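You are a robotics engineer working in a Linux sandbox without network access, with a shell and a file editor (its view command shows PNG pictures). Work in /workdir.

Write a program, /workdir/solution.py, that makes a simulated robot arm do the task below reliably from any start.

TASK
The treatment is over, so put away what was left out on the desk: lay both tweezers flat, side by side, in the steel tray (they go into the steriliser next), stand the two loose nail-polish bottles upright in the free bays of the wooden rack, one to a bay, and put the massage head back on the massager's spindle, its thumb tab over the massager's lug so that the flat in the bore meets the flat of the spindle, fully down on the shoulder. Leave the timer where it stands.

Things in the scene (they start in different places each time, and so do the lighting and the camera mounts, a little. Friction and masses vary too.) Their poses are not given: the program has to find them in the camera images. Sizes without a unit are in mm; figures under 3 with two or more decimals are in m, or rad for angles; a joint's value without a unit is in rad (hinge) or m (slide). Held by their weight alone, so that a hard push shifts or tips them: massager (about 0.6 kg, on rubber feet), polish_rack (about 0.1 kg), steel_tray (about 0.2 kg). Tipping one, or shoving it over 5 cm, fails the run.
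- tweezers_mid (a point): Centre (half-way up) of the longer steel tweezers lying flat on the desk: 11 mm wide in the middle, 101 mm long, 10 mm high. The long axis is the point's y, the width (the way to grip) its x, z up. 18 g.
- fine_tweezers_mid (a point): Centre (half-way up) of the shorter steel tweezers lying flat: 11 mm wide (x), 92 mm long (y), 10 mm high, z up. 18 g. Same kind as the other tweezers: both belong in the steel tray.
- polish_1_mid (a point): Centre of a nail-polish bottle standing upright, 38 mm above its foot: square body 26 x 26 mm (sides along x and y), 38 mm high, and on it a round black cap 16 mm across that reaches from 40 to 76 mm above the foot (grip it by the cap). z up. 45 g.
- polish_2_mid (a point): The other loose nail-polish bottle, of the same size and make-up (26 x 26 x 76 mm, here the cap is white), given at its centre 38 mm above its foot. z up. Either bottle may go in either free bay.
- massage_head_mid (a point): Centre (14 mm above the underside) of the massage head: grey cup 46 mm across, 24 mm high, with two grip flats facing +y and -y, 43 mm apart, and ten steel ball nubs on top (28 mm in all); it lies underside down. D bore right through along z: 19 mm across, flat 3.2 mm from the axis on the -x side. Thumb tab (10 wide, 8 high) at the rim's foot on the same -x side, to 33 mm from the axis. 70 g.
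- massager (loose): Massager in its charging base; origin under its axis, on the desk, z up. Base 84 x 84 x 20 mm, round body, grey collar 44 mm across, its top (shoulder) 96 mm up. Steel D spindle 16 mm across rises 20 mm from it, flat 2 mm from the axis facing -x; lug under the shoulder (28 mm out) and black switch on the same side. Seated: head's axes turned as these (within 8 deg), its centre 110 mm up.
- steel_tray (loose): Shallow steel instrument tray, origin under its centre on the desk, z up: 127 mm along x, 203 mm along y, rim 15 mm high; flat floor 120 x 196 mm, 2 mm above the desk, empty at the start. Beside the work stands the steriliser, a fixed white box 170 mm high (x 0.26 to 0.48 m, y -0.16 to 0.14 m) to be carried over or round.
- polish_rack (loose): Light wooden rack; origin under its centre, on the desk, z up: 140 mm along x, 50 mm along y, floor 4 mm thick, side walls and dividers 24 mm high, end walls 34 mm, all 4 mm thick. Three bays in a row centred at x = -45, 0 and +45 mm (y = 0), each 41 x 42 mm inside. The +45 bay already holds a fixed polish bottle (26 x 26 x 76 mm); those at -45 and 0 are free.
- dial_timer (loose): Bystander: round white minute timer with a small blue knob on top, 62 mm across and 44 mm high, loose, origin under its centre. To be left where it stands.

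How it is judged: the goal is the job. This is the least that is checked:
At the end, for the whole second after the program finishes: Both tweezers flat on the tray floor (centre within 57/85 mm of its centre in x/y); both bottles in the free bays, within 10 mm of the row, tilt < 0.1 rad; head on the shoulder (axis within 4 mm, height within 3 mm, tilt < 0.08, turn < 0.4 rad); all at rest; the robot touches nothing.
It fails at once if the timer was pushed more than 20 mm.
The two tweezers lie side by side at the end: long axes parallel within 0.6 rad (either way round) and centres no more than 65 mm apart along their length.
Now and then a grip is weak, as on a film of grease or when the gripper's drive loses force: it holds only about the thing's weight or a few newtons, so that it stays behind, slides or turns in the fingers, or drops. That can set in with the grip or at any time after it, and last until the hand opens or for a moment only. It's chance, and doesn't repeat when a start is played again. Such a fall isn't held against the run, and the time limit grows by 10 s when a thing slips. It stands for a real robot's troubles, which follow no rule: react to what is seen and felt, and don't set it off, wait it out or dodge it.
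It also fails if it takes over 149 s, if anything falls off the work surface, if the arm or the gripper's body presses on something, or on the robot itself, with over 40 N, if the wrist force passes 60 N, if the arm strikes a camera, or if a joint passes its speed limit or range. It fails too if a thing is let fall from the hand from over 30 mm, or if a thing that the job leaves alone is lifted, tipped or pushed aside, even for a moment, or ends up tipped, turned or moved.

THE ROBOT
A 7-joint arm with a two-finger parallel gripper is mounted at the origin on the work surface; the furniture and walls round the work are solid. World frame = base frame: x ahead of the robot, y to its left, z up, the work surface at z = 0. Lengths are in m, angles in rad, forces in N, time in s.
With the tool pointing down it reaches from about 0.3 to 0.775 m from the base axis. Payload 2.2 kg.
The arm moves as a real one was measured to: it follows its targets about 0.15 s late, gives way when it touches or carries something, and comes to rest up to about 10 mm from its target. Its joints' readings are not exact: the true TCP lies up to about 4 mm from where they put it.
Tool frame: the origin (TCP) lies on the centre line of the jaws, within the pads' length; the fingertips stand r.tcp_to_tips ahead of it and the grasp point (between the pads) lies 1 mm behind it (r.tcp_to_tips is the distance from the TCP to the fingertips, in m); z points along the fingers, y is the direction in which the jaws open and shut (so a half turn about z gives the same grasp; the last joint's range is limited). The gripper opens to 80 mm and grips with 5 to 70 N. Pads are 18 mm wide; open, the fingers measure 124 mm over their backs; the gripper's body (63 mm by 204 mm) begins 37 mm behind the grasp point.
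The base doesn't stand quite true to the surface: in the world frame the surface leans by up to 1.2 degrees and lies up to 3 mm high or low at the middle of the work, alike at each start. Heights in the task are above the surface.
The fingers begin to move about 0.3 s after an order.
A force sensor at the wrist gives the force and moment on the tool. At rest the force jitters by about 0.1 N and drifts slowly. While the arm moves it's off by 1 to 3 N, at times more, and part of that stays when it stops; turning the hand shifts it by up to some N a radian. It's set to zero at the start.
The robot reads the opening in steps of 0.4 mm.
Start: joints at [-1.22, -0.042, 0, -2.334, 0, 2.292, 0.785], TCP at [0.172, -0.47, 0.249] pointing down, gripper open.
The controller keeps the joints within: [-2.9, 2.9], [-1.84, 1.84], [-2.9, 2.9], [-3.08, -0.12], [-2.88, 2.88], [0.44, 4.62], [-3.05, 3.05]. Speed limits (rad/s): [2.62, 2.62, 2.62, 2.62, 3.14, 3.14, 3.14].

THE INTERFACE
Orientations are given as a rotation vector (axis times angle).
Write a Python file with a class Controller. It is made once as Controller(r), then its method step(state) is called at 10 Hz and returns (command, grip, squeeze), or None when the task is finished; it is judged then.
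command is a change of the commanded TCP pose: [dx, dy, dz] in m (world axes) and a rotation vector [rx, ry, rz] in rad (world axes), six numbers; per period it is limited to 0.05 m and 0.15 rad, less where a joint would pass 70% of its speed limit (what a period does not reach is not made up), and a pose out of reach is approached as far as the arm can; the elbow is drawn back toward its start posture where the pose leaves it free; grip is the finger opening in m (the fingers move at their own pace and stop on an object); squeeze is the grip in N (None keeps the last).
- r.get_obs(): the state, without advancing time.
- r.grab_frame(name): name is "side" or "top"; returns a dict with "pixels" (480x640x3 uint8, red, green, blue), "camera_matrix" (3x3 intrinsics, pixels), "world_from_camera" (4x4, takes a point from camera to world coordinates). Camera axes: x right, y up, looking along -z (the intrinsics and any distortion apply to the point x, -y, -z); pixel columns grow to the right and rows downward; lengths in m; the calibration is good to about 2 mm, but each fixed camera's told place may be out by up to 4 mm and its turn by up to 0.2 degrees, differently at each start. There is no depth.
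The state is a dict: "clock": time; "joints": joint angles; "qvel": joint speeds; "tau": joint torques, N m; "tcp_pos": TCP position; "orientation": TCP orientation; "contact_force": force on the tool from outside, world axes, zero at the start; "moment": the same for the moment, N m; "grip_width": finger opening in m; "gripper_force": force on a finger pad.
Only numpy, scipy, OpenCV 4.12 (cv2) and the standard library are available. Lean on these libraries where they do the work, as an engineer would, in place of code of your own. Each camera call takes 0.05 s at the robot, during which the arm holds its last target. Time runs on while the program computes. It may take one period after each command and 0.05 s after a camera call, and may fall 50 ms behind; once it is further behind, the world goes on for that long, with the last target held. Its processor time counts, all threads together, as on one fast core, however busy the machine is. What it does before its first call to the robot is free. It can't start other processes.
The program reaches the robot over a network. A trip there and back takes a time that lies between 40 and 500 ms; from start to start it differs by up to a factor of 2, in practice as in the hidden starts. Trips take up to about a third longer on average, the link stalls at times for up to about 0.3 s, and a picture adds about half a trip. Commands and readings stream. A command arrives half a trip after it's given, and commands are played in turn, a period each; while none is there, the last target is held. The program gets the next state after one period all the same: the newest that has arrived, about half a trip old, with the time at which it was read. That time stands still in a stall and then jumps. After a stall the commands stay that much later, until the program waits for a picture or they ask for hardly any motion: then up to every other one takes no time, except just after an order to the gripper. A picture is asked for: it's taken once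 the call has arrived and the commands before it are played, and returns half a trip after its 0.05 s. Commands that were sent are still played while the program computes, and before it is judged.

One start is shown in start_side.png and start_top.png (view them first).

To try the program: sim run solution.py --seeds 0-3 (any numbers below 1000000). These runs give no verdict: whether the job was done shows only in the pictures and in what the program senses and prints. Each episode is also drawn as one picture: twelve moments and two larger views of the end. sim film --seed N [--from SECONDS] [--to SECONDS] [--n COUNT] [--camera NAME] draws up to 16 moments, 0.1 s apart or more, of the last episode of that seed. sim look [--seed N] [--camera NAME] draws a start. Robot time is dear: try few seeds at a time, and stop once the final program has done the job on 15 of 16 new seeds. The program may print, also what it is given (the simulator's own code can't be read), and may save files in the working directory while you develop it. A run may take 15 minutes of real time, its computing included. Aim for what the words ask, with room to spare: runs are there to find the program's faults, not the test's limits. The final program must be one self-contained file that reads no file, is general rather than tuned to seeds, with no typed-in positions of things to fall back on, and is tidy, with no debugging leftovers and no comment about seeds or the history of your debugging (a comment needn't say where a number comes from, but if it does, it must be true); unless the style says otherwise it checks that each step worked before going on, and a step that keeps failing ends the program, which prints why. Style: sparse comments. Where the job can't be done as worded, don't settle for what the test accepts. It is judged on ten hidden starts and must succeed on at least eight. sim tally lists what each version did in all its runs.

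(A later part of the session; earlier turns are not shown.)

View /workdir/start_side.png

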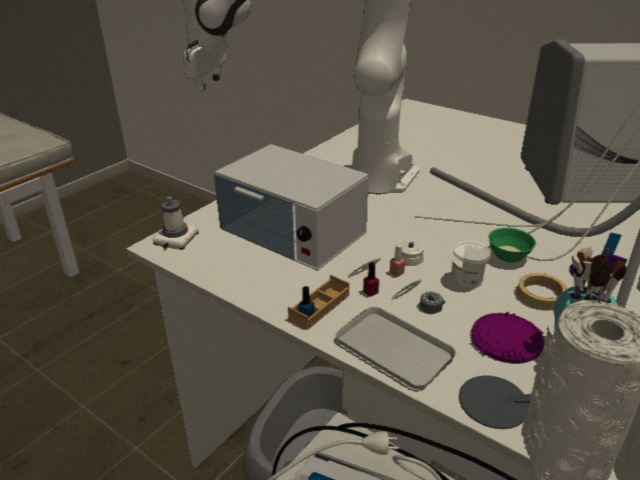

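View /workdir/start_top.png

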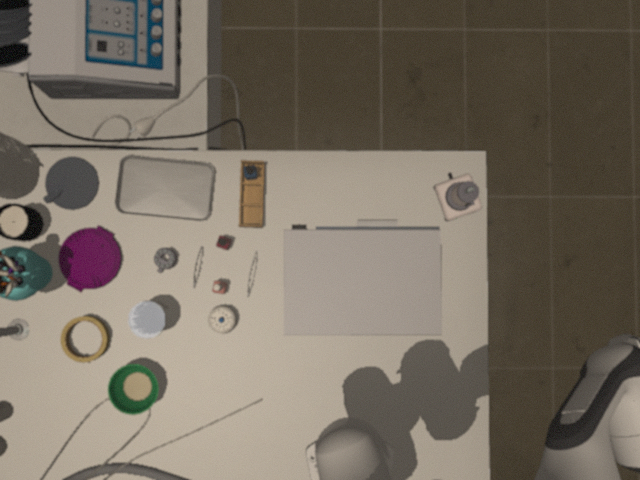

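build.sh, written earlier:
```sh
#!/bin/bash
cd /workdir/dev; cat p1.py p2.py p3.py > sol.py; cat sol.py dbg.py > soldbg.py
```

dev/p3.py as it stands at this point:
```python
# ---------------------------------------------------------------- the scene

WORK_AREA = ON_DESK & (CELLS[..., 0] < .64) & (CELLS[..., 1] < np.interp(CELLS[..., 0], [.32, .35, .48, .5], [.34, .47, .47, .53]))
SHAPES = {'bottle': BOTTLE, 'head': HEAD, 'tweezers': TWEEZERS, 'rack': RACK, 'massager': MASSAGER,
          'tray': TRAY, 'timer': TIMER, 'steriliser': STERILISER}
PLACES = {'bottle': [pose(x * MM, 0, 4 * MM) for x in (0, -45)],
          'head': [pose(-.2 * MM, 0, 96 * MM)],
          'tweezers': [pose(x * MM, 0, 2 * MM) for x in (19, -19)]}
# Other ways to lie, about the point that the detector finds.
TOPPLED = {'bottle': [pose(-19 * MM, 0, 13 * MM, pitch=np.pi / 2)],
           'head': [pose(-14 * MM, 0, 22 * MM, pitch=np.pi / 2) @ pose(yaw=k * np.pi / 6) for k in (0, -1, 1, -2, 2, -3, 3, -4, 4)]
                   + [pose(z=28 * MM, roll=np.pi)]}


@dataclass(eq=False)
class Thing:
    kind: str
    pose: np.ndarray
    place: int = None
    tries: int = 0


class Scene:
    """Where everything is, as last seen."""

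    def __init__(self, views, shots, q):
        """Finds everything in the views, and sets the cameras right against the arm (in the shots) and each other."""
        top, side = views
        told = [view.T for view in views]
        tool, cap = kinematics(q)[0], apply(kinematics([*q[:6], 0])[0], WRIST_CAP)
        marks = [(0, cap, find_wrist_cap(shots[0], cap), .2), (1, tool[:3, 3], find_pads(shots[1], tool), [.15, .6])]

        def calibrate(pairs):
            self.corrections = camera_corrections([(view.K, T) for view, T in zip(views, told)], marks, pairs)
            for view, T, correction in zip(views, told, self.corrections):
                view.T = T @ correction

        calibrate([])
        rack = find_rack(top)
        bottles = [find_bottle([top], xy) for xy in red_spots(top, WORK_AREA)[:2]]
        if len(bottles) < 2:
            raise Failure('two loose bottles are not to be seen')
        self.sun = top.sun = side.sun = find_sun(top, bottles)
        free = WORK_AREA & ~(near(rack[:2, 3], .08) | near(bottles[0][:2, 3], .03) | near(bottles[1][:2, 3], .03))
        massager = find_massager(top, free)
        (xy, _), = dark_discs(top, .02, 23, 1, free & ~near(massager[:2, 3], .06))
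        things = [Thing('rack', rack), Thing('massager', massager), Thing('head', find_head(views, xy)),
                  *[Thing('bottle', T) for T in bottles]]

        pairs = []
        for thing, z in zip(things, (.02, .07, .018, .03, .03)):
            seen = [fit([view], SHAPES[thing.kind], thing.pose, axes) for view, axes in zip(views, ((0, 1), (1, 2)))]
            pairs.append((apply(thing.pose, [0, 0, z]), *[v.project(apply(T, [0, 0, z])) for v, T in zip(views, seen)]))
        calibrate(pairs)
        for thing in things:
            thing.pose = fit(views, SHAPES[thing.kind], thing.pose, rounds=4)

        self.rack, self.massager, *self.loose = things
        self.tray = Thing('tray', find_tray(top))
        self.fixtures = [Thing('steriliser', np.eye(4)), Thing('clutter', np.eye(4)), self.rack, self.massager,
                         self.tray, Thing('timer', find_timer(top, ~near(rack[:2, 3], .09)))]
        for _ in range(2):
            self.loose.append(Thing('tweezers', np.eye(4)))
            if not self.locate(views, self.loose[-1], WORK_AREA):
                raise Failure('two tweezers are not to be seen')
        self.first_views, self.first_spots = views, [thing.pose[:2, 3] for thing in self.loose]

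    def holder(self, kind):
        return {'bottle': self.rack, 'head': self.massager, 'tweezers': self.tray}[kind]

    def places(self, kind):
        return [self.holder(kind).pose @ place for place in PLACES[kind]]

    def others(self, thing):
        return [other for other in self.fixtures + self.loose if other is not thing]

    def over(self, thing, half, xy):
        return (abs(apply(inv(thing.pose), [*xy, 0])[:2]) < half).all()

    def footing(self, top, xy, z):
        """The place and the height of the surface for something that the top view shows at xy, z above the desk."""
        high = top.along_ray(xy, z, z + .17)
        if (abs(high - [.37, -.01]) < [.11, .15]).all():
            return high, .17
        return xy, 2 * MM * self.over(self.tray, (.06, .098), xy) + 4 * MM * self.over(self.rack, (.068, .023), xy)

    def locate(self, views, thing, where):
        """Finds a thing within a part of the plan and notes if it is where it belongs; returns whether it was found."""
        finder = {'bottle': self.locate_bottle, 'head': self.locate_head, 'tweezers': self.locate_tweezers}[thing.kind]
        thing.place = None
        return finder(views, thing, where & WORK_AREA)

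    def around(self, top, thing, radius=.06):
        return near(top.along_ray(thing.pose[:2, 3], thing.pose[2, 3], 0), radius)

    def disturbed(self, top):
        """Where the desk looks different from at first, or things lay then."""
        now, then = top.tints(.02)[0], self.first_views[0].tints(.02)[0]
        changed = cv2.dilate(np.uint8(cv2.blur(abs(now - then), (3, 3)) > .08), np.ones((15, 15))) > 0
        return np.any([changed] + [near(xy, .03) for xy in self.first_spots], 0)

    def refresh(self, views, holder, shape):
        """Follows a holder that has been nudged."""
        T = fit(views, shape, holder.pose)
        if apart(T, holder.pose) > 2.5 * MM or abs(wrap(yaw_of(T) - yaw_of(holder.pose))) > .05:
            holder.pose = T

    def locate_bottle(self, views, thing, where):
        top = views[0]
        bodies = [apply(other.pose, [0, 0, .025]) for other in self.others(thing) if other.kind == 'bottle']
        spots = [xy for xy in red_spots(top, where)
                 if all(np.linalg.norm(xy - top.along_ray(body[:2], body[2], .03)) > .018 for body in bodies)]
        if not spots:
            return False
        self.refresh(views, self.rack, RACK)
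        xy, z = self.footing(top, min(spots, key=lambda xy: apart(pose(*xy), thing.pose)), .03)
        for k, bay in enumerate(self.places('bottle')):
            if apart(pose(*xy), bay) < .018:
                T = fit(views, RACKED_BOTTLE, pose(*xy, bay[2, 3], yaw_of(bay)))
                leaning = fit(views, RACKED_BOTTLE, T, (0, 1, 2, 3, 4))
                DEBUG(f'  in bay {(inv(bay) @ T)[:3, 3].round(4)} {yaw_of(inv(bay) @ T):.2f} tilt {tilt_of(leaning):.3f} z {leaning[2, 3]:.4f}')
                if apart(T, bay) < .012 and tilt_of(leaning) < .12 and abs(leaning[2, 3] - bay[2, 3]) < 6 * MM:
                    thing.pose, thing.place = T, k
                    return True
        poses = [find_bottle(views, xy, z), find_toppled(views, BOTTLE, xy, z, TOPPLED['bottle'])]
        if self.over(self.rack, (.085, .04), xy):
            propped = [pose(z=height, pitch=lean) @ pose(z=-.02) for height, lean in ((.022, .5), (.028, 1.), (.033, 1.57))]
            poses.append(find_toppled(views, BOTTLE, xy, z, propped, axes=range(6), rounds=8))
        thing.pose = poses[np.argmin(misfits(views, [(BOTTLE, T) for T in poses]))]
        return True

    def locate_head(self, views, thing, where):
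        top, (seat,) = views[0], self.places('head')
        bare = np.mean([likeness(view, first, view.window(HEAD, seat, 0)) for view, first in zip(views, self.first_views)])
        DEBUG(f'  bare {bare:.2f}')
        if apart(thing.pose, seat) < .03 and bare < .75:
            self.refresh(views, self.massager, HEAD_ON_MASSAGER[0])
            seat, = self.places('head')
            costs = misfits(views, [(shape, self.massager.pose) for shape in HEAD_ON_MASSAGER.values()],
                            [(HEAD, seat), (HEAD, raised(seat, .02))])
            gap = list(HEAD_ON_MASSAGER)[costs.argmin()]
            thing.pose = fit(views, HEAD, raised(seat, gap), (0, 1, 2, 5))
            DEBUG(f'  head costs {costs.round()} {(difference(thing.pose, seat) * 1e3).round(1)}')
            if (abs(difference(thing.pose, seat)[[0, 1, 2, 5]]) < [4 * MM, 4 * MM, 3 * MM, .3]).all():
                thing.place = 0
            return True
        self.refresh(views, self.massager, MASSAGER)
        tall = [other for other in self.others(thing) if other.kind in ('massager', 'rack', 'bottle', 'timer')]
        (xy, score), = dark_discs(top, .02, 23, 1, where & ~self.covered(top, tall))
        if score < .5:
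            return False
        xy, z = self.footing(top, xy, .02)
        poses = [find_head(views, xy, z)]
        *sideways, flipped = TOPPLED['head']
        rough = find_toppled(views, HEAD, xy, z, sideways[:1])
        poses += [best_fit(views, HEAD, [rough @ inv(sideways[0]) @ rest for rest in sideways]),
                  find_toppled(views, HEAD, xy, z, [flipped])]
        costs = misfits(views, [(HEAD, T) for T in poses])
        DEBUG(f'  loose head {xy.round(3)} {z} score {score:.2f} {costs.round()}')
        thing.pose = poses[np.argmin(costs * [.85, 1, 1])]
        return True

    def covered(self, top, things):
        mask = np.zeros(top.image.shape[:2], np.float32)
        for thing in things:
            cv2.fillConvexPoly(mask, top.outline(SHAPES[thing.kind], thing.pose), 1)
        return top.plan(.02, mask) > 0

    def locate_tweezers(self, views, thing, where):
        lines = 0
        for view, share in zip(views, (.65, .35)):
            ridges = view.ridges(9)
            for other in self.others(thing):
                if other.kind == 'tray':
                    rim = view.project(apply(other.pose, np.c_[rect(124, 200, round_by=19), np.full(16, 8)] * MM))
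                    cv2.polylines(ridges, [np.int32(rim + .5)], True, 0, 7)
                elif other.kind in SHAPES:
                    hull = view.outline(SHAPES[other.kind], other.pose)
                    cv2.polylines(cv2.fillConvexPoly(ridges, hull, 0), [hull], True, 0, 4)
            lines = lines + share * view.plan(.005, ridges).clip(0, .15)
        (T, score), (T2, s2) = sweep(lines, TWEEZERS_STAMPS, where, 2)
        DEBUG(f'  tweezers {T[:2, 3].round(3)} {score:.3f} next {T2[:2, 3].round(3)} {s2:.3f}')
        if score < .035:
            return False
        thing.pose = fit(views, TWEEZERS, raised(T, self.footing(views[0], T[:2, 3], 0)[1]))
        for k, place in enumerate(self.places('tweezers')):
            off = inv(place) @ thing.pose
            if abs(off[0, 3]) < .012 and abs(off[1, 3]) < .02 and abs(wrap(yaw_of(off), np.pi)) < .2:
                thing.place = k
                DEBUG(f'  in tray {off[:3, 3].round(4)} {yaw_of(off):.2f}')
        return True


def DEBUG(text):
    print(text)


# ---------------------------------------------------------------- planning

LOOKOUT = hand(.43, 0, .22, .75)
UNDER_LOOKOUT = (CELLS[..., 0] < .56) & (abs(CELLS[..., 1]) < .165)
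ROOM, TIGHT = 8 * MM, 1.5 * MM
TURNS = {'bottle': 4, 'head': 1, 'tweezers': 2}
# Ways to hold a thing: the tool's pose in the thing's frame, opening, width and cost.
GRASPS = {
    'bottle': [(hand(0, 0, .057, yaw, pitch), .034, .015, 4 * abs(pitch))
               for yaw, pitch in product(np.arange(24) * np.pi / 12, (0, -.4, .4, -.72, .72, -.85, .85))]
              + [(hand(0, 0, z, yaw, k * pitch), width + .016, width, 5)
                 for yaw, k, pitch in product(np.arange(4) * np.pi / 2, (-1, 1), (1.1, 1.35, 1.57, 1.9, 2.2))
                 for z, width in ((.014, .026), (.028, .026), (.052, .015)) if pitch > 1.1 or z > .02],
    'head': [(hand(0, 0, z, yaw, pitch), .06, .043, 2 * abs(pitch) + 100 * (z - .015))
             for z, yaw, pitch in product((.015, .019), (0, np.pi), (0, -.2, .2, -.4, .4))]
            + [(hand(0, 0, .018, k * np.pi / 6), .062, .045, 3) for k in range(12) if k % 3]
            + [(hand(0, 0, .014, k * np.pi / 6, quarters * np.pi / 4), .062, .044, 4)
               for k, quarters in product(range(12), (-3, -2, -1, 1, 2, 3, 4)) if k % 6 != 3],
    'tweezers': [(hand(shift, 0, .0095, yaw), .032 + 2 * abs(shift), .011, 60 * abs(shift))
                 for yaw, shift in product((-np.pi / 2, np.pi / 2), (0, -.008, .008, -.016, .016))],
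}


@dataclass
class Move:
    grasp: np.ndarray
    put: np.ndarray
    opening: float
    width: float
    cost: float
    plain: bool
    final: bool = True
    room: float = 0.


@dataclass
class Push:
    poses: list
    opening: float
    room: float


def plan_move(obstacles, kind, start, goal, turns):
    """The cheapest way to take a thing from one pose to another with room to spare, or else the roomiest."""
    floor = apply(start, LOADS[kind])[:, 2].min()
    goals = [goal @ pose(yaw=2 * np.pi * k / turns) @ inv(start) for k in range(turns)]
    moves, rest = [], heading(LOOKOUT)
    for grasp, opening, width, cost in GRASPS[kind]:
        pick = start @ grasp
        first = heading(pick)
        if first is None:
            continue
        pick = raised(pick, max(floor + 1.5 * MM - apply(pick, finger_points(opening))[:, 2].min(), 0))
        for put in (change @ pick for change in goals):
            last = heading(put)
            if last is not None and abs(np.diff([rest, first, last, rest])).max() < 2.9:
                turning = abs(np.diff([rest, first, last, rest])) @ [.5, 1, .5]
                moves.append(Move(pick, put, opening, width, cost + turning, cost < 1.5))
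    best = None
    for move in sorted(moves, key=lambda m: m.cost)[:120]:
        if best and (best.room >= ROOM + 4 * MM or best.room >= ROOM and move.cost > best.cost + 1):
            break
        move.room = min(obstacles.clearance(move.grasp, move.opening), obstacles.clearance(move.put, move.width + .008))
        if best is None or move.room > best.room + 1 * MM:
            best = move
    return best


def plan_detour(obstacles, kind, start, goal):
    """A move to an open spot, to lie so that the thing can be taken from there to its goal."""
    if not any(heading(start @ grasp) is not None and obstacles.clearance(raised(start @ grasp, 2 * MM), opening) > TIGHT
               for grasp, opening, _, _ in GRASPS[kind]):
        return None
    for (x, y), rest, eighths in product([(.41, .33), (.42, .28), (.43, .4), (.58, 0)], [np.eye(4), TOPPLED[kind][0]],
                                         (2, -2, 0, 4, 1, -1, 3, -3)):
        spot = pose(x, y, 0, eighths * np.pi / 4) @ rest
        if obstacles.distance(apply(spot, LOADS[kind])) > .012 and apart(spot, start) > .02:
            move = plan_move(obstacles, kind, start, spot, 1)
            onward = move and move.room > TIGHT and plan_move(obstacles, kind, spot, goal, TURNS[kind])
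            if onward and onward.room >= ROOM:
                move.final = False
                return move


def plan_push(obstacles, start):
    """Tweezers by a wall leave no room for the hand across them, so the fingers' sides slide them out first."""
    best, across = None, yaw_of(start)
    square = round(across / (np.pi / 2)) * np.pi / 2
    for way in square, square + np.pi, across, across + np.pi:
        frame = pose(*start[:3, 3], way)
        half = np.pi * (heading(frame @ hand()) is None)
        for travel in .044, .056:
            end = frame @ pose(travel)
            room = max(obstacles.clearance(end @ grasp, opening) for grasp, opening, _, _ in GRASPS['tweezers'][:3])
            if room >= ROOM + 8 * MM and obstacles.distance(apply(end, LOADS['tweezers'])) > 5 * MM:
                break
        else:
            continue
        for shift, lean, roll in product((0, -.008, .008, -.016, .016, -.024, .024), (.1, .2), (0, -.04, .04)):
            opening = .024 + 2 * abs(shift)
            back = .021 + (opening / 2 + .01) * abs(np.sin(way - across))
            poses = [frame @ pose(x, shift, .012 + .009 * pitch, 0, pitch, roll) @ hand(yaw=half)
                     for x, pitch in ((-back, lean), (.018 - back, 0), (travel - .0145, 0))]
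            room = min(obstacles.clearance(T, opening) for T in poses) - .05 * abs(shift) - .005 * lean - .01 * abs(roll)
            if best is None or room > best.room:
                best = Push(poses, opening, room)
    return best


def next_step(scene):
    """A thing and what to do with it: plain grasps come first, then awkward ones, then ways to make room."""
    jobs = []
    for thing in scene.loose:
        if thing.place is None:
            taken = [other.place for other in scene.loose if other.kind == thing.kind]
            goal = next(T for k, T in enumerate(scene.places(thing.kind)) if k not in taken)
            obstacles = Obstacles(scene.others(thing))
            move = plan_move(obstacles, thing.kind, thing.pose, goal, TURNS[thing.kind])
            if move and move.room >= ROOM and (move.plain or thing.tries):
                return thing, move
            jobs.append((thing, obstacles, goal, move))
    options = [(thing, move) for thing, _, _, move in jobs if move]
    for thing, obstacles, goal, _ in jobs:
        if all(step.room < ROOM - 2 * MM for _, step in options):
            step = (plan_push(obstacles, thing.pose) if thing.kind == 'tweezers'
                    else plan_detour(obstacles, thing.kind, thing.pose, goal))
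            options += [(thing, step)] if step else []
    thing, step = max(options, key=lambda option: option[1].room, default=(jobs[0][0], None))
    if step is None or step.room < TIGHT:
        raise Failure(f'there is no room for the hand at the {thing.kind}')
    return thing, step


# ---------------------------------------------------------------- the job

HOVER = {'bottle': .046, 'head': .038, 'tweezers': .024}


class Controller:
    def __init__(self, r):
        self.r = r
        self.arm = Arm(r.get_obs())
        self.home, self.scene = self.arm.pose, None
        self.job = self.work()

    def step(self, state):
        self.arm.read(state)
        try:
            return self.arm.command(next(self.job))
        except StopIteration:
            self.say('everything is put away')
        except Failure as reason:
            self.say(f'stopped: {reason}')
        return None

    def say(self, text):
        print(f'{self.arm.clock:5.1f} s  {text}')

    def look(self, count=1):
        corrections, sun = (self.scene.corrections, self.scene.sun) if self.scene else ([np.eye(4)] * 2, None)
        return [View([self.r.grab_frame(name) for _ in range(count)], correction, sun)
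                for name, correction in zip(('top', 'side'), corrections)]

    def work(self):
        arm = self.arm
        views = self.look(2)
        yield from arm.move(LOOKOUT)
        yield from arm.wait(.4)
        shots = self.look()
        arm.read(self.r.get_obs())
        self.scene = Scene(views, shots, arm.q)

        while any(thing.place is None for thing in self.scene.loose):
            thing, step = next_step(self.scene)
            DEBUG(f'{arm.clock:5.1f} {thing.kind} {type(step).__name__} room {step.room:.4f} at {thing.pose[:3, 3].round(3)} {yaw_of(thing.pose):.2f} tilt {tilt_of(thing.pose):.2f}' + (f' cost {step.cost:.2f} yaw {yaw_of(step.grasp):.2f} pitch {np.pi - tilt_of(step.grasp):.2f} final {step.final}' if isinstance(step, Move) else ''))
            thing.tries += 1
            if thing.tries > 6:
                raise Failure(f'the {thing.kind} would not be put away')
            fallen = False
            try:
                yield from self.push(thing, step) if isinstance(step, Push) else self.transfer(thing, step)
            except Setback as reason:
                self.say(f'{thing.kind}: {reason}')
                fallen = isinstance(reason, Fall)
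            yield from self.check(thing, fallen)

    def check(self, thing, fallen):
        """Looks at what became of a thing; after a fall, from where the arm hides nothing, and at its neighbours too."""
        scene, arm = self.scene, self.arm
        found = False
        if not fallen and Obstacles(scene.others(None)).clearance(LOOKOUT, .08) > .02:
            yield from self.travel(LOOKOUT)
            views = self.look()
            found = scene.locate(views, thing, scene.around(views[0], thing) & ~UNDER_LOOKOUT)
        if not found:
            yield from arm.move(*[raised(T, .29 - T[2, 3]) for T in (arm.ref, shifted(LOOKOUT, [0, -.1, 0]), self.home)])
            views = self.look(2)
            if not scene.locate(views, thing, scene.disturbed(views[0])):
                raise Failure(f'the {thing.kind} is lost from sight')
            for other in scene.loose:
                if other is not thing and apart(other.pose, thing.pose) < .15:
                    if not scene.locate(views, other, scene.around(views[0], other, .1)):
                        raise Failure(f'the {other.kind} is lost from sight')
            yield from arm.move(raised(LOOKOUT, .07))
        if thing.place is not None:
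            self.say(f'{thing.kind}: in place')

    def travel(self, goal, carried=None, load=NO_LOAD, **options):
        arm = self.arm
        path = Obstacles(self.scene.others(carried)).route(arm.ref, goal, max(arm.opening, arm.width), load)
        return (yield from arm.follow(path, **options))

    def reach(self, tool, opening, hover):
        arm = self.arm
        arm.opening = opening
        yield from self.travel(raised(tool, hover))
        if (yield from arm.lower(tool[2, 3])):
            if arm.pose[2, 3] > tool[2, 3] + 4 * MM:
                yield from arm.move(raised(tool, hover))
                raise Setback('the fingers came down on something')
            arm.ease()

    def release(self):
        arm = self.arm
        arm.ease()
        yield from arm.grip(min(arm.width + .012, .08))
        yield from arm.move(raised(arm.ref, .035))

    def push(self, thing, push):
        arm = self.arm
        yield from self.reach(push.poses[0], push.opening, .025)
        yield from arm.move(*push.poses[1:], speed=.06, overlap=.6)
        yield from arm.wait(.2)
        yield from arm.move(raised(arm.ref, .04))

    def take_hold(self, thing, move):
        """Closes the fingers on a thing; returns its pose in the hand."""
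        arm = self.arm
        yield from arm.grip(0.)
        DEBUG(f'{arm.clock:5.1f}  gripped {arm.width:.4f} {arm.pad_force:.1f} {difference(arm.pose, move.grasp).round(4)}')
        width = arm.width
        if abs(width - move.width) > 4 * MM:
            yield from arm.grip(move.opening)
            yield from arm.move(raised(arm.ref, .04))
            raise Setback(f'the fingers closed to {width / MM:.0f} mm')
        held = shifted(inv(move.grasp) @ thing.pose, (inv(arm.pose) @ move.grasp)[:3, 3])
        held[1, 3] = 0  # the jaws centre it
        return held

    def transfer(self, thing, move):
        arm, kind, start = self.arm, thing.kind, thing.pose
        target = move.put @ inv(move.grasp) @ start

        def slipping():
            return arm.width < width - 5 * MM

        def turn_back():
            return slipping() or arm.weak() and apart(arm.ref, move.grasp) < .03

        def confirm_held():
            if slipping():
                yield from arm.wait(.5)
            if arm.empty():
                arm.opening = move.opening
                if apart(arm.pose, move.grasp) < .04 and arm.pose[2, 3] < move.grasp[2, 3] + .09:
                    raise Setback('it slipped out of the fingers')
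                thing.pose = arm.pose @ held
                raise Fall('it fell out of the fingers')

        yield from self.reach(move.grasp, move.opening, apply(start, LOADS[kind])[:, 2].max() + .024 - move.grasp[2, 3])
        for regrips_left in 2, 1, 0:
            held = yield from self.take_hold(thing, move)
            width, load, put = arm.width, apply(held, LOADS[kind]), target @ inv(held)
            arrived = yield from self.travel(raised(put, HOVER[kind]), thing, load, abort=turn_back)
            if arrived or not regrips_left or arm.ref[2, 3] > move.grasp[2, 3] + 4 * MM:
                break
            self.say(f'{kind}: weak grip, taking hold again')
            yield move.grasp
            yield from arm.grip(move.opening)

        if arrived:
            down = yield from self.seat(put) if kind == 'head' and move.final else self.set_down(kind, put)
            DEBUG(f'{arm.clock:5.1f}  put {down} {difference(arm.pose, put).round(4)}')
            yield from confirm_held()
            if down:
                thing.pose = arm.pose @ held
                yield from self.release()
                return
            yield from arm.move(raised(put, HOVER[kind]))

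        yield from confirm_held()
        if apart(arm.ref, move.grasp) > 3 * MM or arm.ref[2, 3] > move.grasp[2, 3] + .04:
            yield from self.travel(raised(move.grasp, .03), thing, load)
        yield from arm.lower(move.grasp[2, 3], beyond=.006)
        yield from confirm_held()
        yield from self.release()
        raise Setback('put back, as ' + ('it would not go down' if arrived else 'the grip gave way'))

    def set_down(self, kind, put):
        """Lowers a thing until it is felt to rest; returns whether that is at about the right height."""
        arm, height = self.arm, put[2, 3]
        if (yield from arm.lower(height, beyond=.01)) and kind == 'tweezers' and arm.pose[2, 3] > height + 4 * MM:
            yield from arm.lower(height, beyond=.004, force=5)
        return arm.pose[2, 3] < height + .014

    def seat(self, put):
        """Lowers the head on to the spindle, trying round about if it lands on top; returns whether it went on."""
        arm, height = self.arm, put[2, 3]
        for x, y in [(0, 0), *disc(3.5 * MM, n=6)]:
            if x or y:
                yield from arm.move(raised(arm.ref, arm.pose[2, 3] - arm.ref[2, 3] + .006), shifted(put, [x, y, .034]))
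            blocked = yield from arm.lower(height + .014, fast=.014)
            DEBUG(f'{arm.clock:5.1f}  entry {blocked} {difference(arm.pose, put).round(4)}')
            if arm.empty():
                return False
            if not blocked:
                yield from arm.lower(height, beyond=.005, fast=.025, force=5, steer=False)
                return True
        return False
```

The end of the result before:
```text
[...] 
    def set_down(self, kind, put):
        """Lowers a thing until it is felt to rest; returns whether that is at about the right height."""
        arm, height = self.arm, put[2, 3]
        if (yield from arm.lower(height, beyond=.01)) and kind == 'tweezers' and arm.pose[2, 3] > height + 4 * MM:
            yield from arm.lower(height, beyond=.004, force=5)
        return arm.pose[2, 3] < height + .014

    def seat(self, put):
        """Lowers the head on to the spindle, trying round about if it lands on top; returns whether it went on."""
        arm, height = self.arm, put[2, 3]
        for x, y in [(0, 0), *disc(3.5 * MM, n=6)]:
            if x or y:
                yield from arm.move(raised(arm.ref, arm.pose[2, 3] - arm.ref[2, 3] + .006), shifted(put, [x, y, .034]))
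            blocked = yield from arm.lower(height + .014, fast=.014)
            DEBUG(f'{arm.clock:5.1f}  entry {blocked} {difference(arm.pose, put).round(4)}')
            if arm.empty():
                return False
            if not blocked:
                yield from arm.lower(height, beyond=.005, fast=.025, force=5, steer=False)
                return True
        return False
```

```bash
cd /workdir/dev && cat t12.py rp.py drop.py; ./build.sh; OMP_NUM_THREADS=1 python3 t12.py 2>&1 | tail -40; sim tally | tail -30
```

```text
from rp import *
ims=[]
for s,ks in ((3,[1]),(6,[1,0])):
    c,views,looks,log,texts=load(s);vs=[l for l in looks if l[0]['tcp_pos'][1]<-.3][-1][1]
    for k in ks:
        th=c.loose[k];th.pose=pose(.5,.2);t=time.time();print(c.locate(vs,th,c.disturbed(vs[0])),th.pose[:3,3],th.pose[:3,2],time.time()-t)
        ims+=[show(v,SHAPES[th.kind],th.pose) for v in vs]
    for k in ks:
        th=c.loose[k];ob=Obstacles(c.others(th));g=c.places(th.kind)[0];t=time.time()
        for m in (plan_move(ob,th.kind,th.pose,g,TURNS[th.kind]),plan_detour(ob,th.kind,th.pose,g)):
            print(m and (m.room,m.cost,m.width,np.pi-tilt_of(m.grasp),np.pi-tilt_of(m.put),m.put[:3,3]),time.time()-t)
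save('b',grid(ims,2))
from sol import *
import pickle,time,sys
from u import save,grid
np.set_printoptions(precision=2,suppress=True,linewidth=200)
def load(s):
    log,frames,texts=pickle.load(open(f'../data/r{s}.pkl','rb'))[:3]
    views=[View([frames[k][1] for k in ks]) for ks in ((0,1),(2,3))]
    c=Scene(views,[View([frames[k][1]]) for k in (4,5)],frames[5][2]['joints']+JOINT_ZEROS)
    looks=[];k=6
    while k<len(frames):
        n=2 if frames[k+1][0]=='top' else 1
        looks.append((frames[k][2],[View([f[1] for f in frames[k+j*n:k+j*n+n]],c.corrections[j],c.sun) for j in (0,1)]));k+=2*n
    return c,views,looks,log,texts
def show(v,shape,T,S=240):
    w=v.window(shape,T,8);e,wt,paint=v.compare(shape,T,w,plain=True);lo,hi=w
    im=v.image[lo[1]:hi[1],lo[0]:hi[0]];m=paint(v.render(shape,T,w))**2-10
    k=220/np.percentile(im,90)
    return np.hstack([cv2.resize(np.float32(a*k),(S,S),interpolation=cv2.INTER_CUBIC) for a in (im,m.reshape(im.shape))])
DROPS = __DROPS__
_C2 = Controller
class Controller(_C2):
    cur = None; t0 = None; seen = None
    def transfer(s, thing, move):
        k = s.scene.loose.index(thing); s.cur = DROPS.pop(k, None); s.t0 = None
        return super().transfer(thing, move)
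    def step(s, st):
        c = super().step(st)
        if c is None or s.cur is None: return c
        if s.t0 is None and s.arm.opening == 0 and s.arm.pad_force > 20: s.t0 = s.arm.clock; s.w0 = s.arm.width
        if s.t0 is not None and s.arm.clock - s.t0 > s.cur:
            if s.arm.clock - s.t0 > s.cur + .3: s.cur = None; s.say('  INJECTED DROP')
            return c[0], s.w0 + .003, c[2]
        return c
  tweezers [0.39 0.33] 0.077 next [0.39 0.21] 0.062
  tweezers [0.39 0.21] 0.062 next [0.44 0.19] 0.014
True [0.5  0.25 0.01] [-0.38  0.92  0.  ] 0.2524540424346924
(np.float32(-0.0027902694), np.float64(6.353670842500938), 0.015, np.float64(0.8803041634710143), np.float64(0.7200000000000002), array([0.55, 0.2 , 0.06])) 0.9063975811004639
None 0.9066669940948486
  tweezers [0.38 0.33] 0.079 next [0.4  0.21] 0.058
  tweezers [0.4  0.21] 0.058 next [0.46 0.21] 0.016
True [0.6  0.1  0.01] [-0.67  0.74  0.  ] 0.253401517868042
  bare 0.95
  loose head [0.5  0.16] 0.0 score 0.78 [2281. 2250. 2368.]
True [0.5  0.16 0.  ] [0. 0. 1.] 0.6313128471374512
(np.float32(-0.025345491), np.float64(4.715552126360807), 0.015, np.float64(0.8507963267948964), np.float64(0.7200000000000002), array([ 0.55, -0.24,  0.06])) 1.8113329410552979
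None 1.8115742206573486
(np.float32(-0.00966619), np.float64(5.978476632089781), 0.045, np.float64(0.0), np.float64(0.0), array([0.56, 0.21, 0.11])) 0.052281856536865234
None 0.05249190330505371
versions 1-5: 27 runs
version 6, dev/soldbg.py: 1 runs, on seeds 0; peak wrist force 8 N, highest fall 0 mm, largest shift of a thing to be left alone 0 mm
version 7, dev/tmp_run.py: 1 runs, on seeds 1; peak wrist force 4 N, highest fall 0 mm, largest shift of a thing to be left alone 0 mm
version 8, dev/tmp_run.py: 1 runs, on seeds 2; peak wrist force 10 N, highest fall 0 mm, largest shift of a thing to be left alone 0 mm
version 9, dev/tmp_run.py: 1 runs, on seeds 5; peak wrist force 9 N, highest fall 0 mm, largest shift of a thing to be left alone 0 mm
version 10, dev/tmp_run.py: 1 runs, on seeds 16; peak wrist force 8 N, highest fall 0 mm, largest shift of a thing to be left alone 0 mm
version 11, dev/tmp_run.py: 1 runs, on seeds 17; peak wrist force 9 N, highest fall 0 mm, largest shift of a thing to be left alone 0 mm
version 12, dev/exp3.py: 1 runs, on seeds 0; peak wrist force 4 N, highest fall 0 mm, largest shift of a thing to be left alone 0 mm
version 13, dev/tmp_run.py: 1 runs, on seeds 1; peak wrist force 7 N, highest fall 0 mm, largest shift of a thing to be left alone 0 mm
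version 14, dev/tmp_run.py: 1 runs, on seeds 5; peak wrist force 8 N, highest fall 0 mm, largest shift of a thing to be left alone 0 mm
version 15, dev/tmp_run.py: 1 runs, on seeds 16; peak wrist force 11 N, highest fall 0 mm, largest shift of a thing to be left alone 0 mm
version 16, dev/tmp_run.py: 1 runs, on seeds 3; peak wrist force 9 N, highest fall 59 mm, largest shift of a thing to be left alone 0 mm
version 17, dev/tmp_run.py: 1 runs, on seeds 6; peak wrist force 9 N, highest fall 153 mm, largest shift of a thing to be left alone 0 mm
The program as it stands hasn't run.
```

```bash
cd /workdir/dev && cat > t13.py <<'E'
from rp import *
for s,k in ((3,1),(6,1)):
    c,views,looks,log,texts=load(s);vs=[l for l in looks if l[0]['tcp_pos'][1]<-.3][-1][1]
    th=c.loose[k];th.pose=pose(.5,.2);c.locate(vs,th,c.disturbed(vs[0]))
    for o in c.fixtures+c.loose: print(o.kind,o.pose[:3,3].round(3).tolist(),round(yaw_of(o.pose),2))
    ob=Obstacles(c.others(th));g=c.places('bottle')[0]
    rows=[]
    for grasp,opening,w,cost in GRASPS['bottle']:
        T=th.pose@grasp
        if heading(T) is None: continue
        rows.append((round(float(ob.clearance(raised(T,.002),opening))*1e3,1),w,round(np.pi-tilt_of(T),2),T[:3,3].round(3).tolist(),round(yaw_of(T),2)))
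    for r in sorted(rows,reverse=True)[:8]: print(r)
    print(len(rows))
    t=time.time();m=plan_detour(ob,'bottle',th.pose,g);print(m,time.time()-t)
    ob=Obstacles([o for o in c.others(th)])
    for xy in [(.41, .33), (.42, .28), (.43, .4), (.58, 0)]:
      for e in range(8):
        spot=pose(*xy,0,e*np.pi/4)@TOPPLED['bottle'][0]
        m=plan_move(ob,'bottle',spot,g,4);print(xy,e,round(float(ob.distance(apply(spot,LOADS['bottle']))),3),m and round(float(m.room),4),end=' | ')
      print()
E
OMP_NUM_THREADS=1 python3 t13.py
```

```text
  tweezers [0.39 0.33] 0.077 next [0.39 0.21] 0.062
  tweezers [0.39 0.21] 0.062 next [0.44 0.19] 0.014
steriliser [0.0, 0.0, 0.0] 0.0
clutter [0.0, 0.0, 0.0] 0.0
rack [0.542, 0.204, 0.0] 0.02
massager [0.552, -0.244, 0.0] -0.26
tray [0.545, 0.393, 0.0] 0.02
timer [0.282, 0.263, 0.0] 0.0
head [0.407, 0.39, 0.0] 0.4
bottle [0.496, 0.246, 0.013] 1.96
bottle [0.364, 0.268, 0.0] 0.17
tweezers [0.394, 0.332, 0.0] 1.49
tweezers [0.393, 0.211, 0.0] 1.39
(9.4, 0.026, np.float64(0.0), [0.49, 0.259, 0.013], np.float64(1.96))
(9.4, 0.026, np.float64(0.0), [0.49, 0.259, 0.013], np.float64(-1.18))
(6.9, 0.026, np.float64(0.22), [0.49, 0.259, 0.013], np.float64(1.96))
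(6.9, 0.026, np.float64(0.22), [0.49, 0.259, 0.013], np.float64(-1.18))
(-1.8, 0.026, np.float64(0.22), [0.485, 0.272, 0.013], np.float64(1.96))
(-1.8, 0.026, np.float64(0.22), [0.485, 0.272, 0.013], np.float64(-1.18))
(-1.9, 0.015, np.float64(0.22), [0.476, 0.295, 0.013], np.float64(1.96))
(-2.1, 0.015, np.float64(0.47), [0.476, 0.295, 0.013], np.float64(1.96))
31
None 0.8333883285522461
(0.41, 0.33) 0 -0.005 -0.0003 | (0.41, 0.33) 1 -0.005 -0.0084 | (0.41, 0.33) 2 -0.019 -0.0145 | (0.41, 0.33) 3 -0.005 -0.0134 | (0.41, 0.33) 4 -0.005 -0.0179 | (0.41, 0.33) 5 -0.005 -0.005 | (0.41, 0.33) 6 -0.005 -0.0441 | (0.41, 0.33) 7 -0.005 0.0035 | 
(0.42, 0.28) 0 0.007 0.0034 | (0.42, 0.28) 1 0.011 -0.003 | (0.42, 0.28) 2 0.002 -0.0012 | (0.42, 0.28) 3 0.003 -0.0174 | (0.42, 0.28) 4 -0.009 -0.0083 | (0.42, 0.28) 5 0.011 -0.024 | (0.42, 0.28) 6 0.01 -0.0575 | (0.42, 0.28) 7 0.016 -0.0113 | 
(0.43, 0.4) 0 -0.018 0.0 | (0.43, 0.4) 1 -0.017 None | (0.43, 0.4) 2 -0.01 -0.0035 | (0.43, 0.4) 3 -0.01 -0.0328 | (0.43, 0.4) 4 -0.018 -0.0394 | (0.43, 0.4) 5 -0.017 -0.0266 | (0.43, 0.4) 6 -0.01 -0.0189 | (0.43, 0.4) 7 -0.01 0.0021 | 
(0.58, 0) 0 0.03 0.0072 | (0.58, 0) 1 0.03 0.0012 | (0.58, 0) 2 0.03 -0.0107 | (0.58, 0) 3 0.03 -0.0513 | (0.58, 0) 4 0.021 -0.0895 | (0.58, 0) 5 0.03 -0.0513 | (0.58, 0) 6 0.03 -0.0107 | (0.58, 0) 7 0.03 0.0079 | 
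  tweezers [0.38 0.33] 0.079 next [0.4  0.21] 0.058
  tweezers [0.4  0.21] 0.058 next [0.46 0.21] 0.016
steriliser [0.0, 0.0, 0.0] 0.0
clutter [0.0, 0.0, 0.0] 0.0
rack [0.55, -0.244, 0.0] 0.07
massager [0.56, 0.207, 0.0] -0.13
tray [0.556, 0.399, 0.0] -0.03
timer [0.285, 0.274, 0.0] 0.0
head [0.447, 0.266, 0.0] 0.25
bottle [0.602, 0.102, 0.013] 2.31
bottle [0.351, 0.267, 0.0] -0.04
tweezers [0.384, 0.335, 0.0] -1.52
tweezers [0.402, 0.214, 0.0] 1.39
(12.8, 0.026, np.float64(0.63), [0.592, 0.112, 0.013], np.float64(2.31))
(12.8, 0.026, np.float64(0.63), [0.592, 0.112, 0.013], np.float64(-0.83))
(3.4, 0.026, np.float64(0.63), [0.583, 0.123, 0.013], np.float64(2.31))
(3.4, 0.026, np.float64(0.63), [0.583, 0.123, 0.013], np.float64(-0.83))
(3.1, 0.026, np.float64(0.33), [0.592, 0.112, 0.013], np.float64(2.31))
(3.1, 0.026, np.float64(0.33), [0.592, 0.112, 0.013], np.float64(-0.83))
(-6.3, 0.026, np.float64(0.33), [0.583, 0.123, 0.013], np.float64(2.31))
(-6.3, 0.026, np.float64(0.33), [0.583, 0.123, 0.013], np.float64(-0.83))
40
None 1.3401002883911133
(0.41, 0.33) 0 -0.0 0.0016 | (0.41, 0.33) 1 -0.002 0.0066 | (0.41, 0.33) 2 0.0 -0.0145 | (0.41, 0.33) 3 -0.005 -0.0134 | (0.41, 0.33) 4 -0.002 -0.0179 | (0.41, 0.33) 5 -0.002 -0.009 | (0.41, 0.33) 6 0.0 -0.0441 | (0.41, 0.33) 7 -0.005 -0.0013 | 
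(0.42, 0.28) 0 -0.015 -0.0093 | (0.42, 0.28) 1 -0.004 -0.0007 | (0.42, 0.28) 2 -0.008 0.0004 | (0.42, 0.28) 3 -0.012 -0.0036 | (0.42, 0.28) 4 -0.015 -0.0063 | (0.42, 0.28) 5 -0.004 -0.024 | (0.42, 0.28) 6 -0.008 -0.0575 | (0.42, 0.28) 7 -0.012 -0.0167 | 
(0.43, 0.4) 0 0.005 0.0065 | (0.43, 0.4) 1 0.017 None | (0.43, 0.4) 2 0.03 -0.0035 | (0.43, 0.4) 3 0.03 -0.0328 | (0.43, 0.4) 4 0.03 -0.0394 | (0.43, 0.4) 5 0.013 -0.0266 | (0.43, 0.4) 6 0.0 -0.0204 | (0.43, 0.4) 7 0.015 0.0035 | 
(0.58, 0) 0 0.03 0.0072 | (0.58, 0) 1 0.03 0.0079 | (0.58, 0) 2 0.03 -0.0107 | (0.58, 0) 3 0.03 -0.0513 | (0.58, 0) 4 0.021 -0.0895 | (0.58, 0) 5 0.03 -0.0513 | (0.58, 0) 6 0.03 -0.0107 | (0.58, 0) 7 0.03 0.0079 |
```

View /workdir/start_top.png

View /workdir/start_side.png

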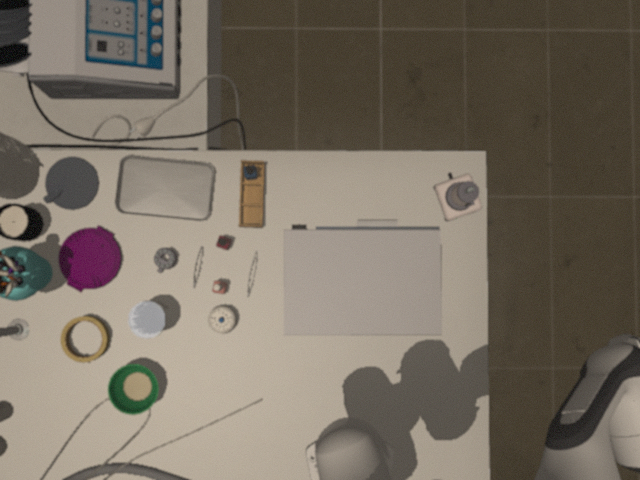

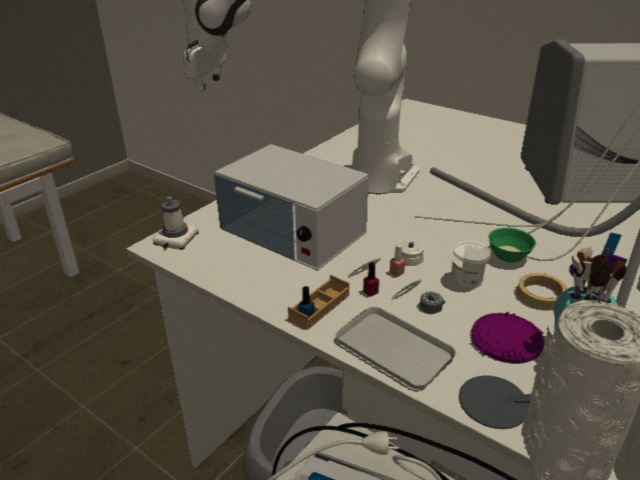

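```bash
cd /workdir/dev && python3 - <<'E'
s=open('p3.py').read()
old=s[s.index("    best = None\n    for move in sorted(moves"):s.index("def plan_push")]
new='''    best = None
    for move in sorted(moves, key=lambda m: m.cost)[:120]:
        if best and (best.room >= ROOM + 4 * MM or best.room >= ROOM and move.cost > best.cost + 1):
            break
        move.room = obstacles.clearance(move.grasp, move.opening)
        if best is None or move.room > best.room + 1 * MM:
            move.room = min(move.room, obstacles.clearance(move.put, move.width + .008))
            if best is None or move.room > best.room + 1 * MM:
                best = move
    return best


def plan_detour(obstacles, kind, start, goal):
    """A move to an open spot, to lie so that the thing can be taken from there to its goal."""
    if not any(heading(start @ grasp) is not None and obstacles.clearance(raised(start @ grasp, 2 * MM), opening) > TIGHT
               for grasp, opening, _, _ in GRASPS[kind]):
        return None
    for (x, y), rest, eighths in product(OPEN_SPOTS, [np.eye(4), TOPPLED[kind][0]], (0, 1, -1, 2, -2, 4, 3, -3)):
        spot = pose(x, y, 0, eighths * np.pi / 4) @ rest
        if obstacles.distance(apply(spot, LOADS[kind])) > .012 and apart(spot, start) > .02:
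            move = plan_move(obstacles, kind, start, spot, 1)
            onward = move and move.room > TIGHT and plan_move(obstacles, kind, spot, goal, TURNS[kind])
            if onward and onward.room >= ENOUGH:
                move.final = False
                return move


'''
s=s.replace(old,new)
s=s.replace("ROOM, TIGHT = 8 * MM, 1.5 * MM","ROOM, ENOUGH, TIGHT = 8 * MM, 6 * MM, 1.5 * MM\nOPEN_SPOTS = [(.41, .33), (.58, 0), (.42, .28), (.43, .4)]")
s=s.replace("step.room < ROOM - 2 * MM for","step.room < ENOUGH for")
open('p3.py','w').write(s)
E
./build.sh; OMP_NUM_THREADS=1 python3 t12.py 2>&1 | tail -40
```

```text
  tweezers [0.39 0.33] 0.077 next [0.39 0.21] 0.062
  tweezers [0.39 0.21] 0.062 next [0.44 0.19] 0.014
True [0.5  0.25 0.01] [-0.38  0.92  0.  ] 0.24170732498168945
(np.float32(-0.0027902694), np.float64(6.353670842500938), 0.015, np.float64(0.8803041634710143), np.float64(0.7200000000000002), array([0.55, 0.2 , 0.06])) 0.31905436515808105
(np.float32(0.006660521), np.float64(7.944710120118198), 0.026, np.float64(0.0007963267947697084), np.float64(0.0007963267947697084), array([0.57, 0.  , 0.01])) 0.3192789554595947
  tweezers [0.38 0.33] 0.079 next [0.4  0.21] 0.058
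  tweezers [0.4  0.21] 0.058 next [0.46 0.21] 0.016
True [0.6  0.1  0.01] [-0.67  0.74  0.  ] 0.24865245819091797
  bare 0.95
  loose head [0.5  0.16] 0.0 score 0.78 [2281. 2250. 2368.]
True [0.5  0.16 0.  ] [0. 0. 1.] 0.6129605770111084
(np.float32(-0.025345491), np.float64(4.715552126360807), 0.015, np.float64(0.8507963267948964), np.float64(0.7200000000000002), array([ 0.55, -0.24,  0.06])) 1.623952865600586
None 1.6241962909698486
(np.float32(-0.00966619), np.float64(5.978476632089781), 0.045, np.float64(0.0), np.float64(0.0), array([0.56, 0.21, 0.11])) 0.0480191707611084
None 0.048220157623291016
```

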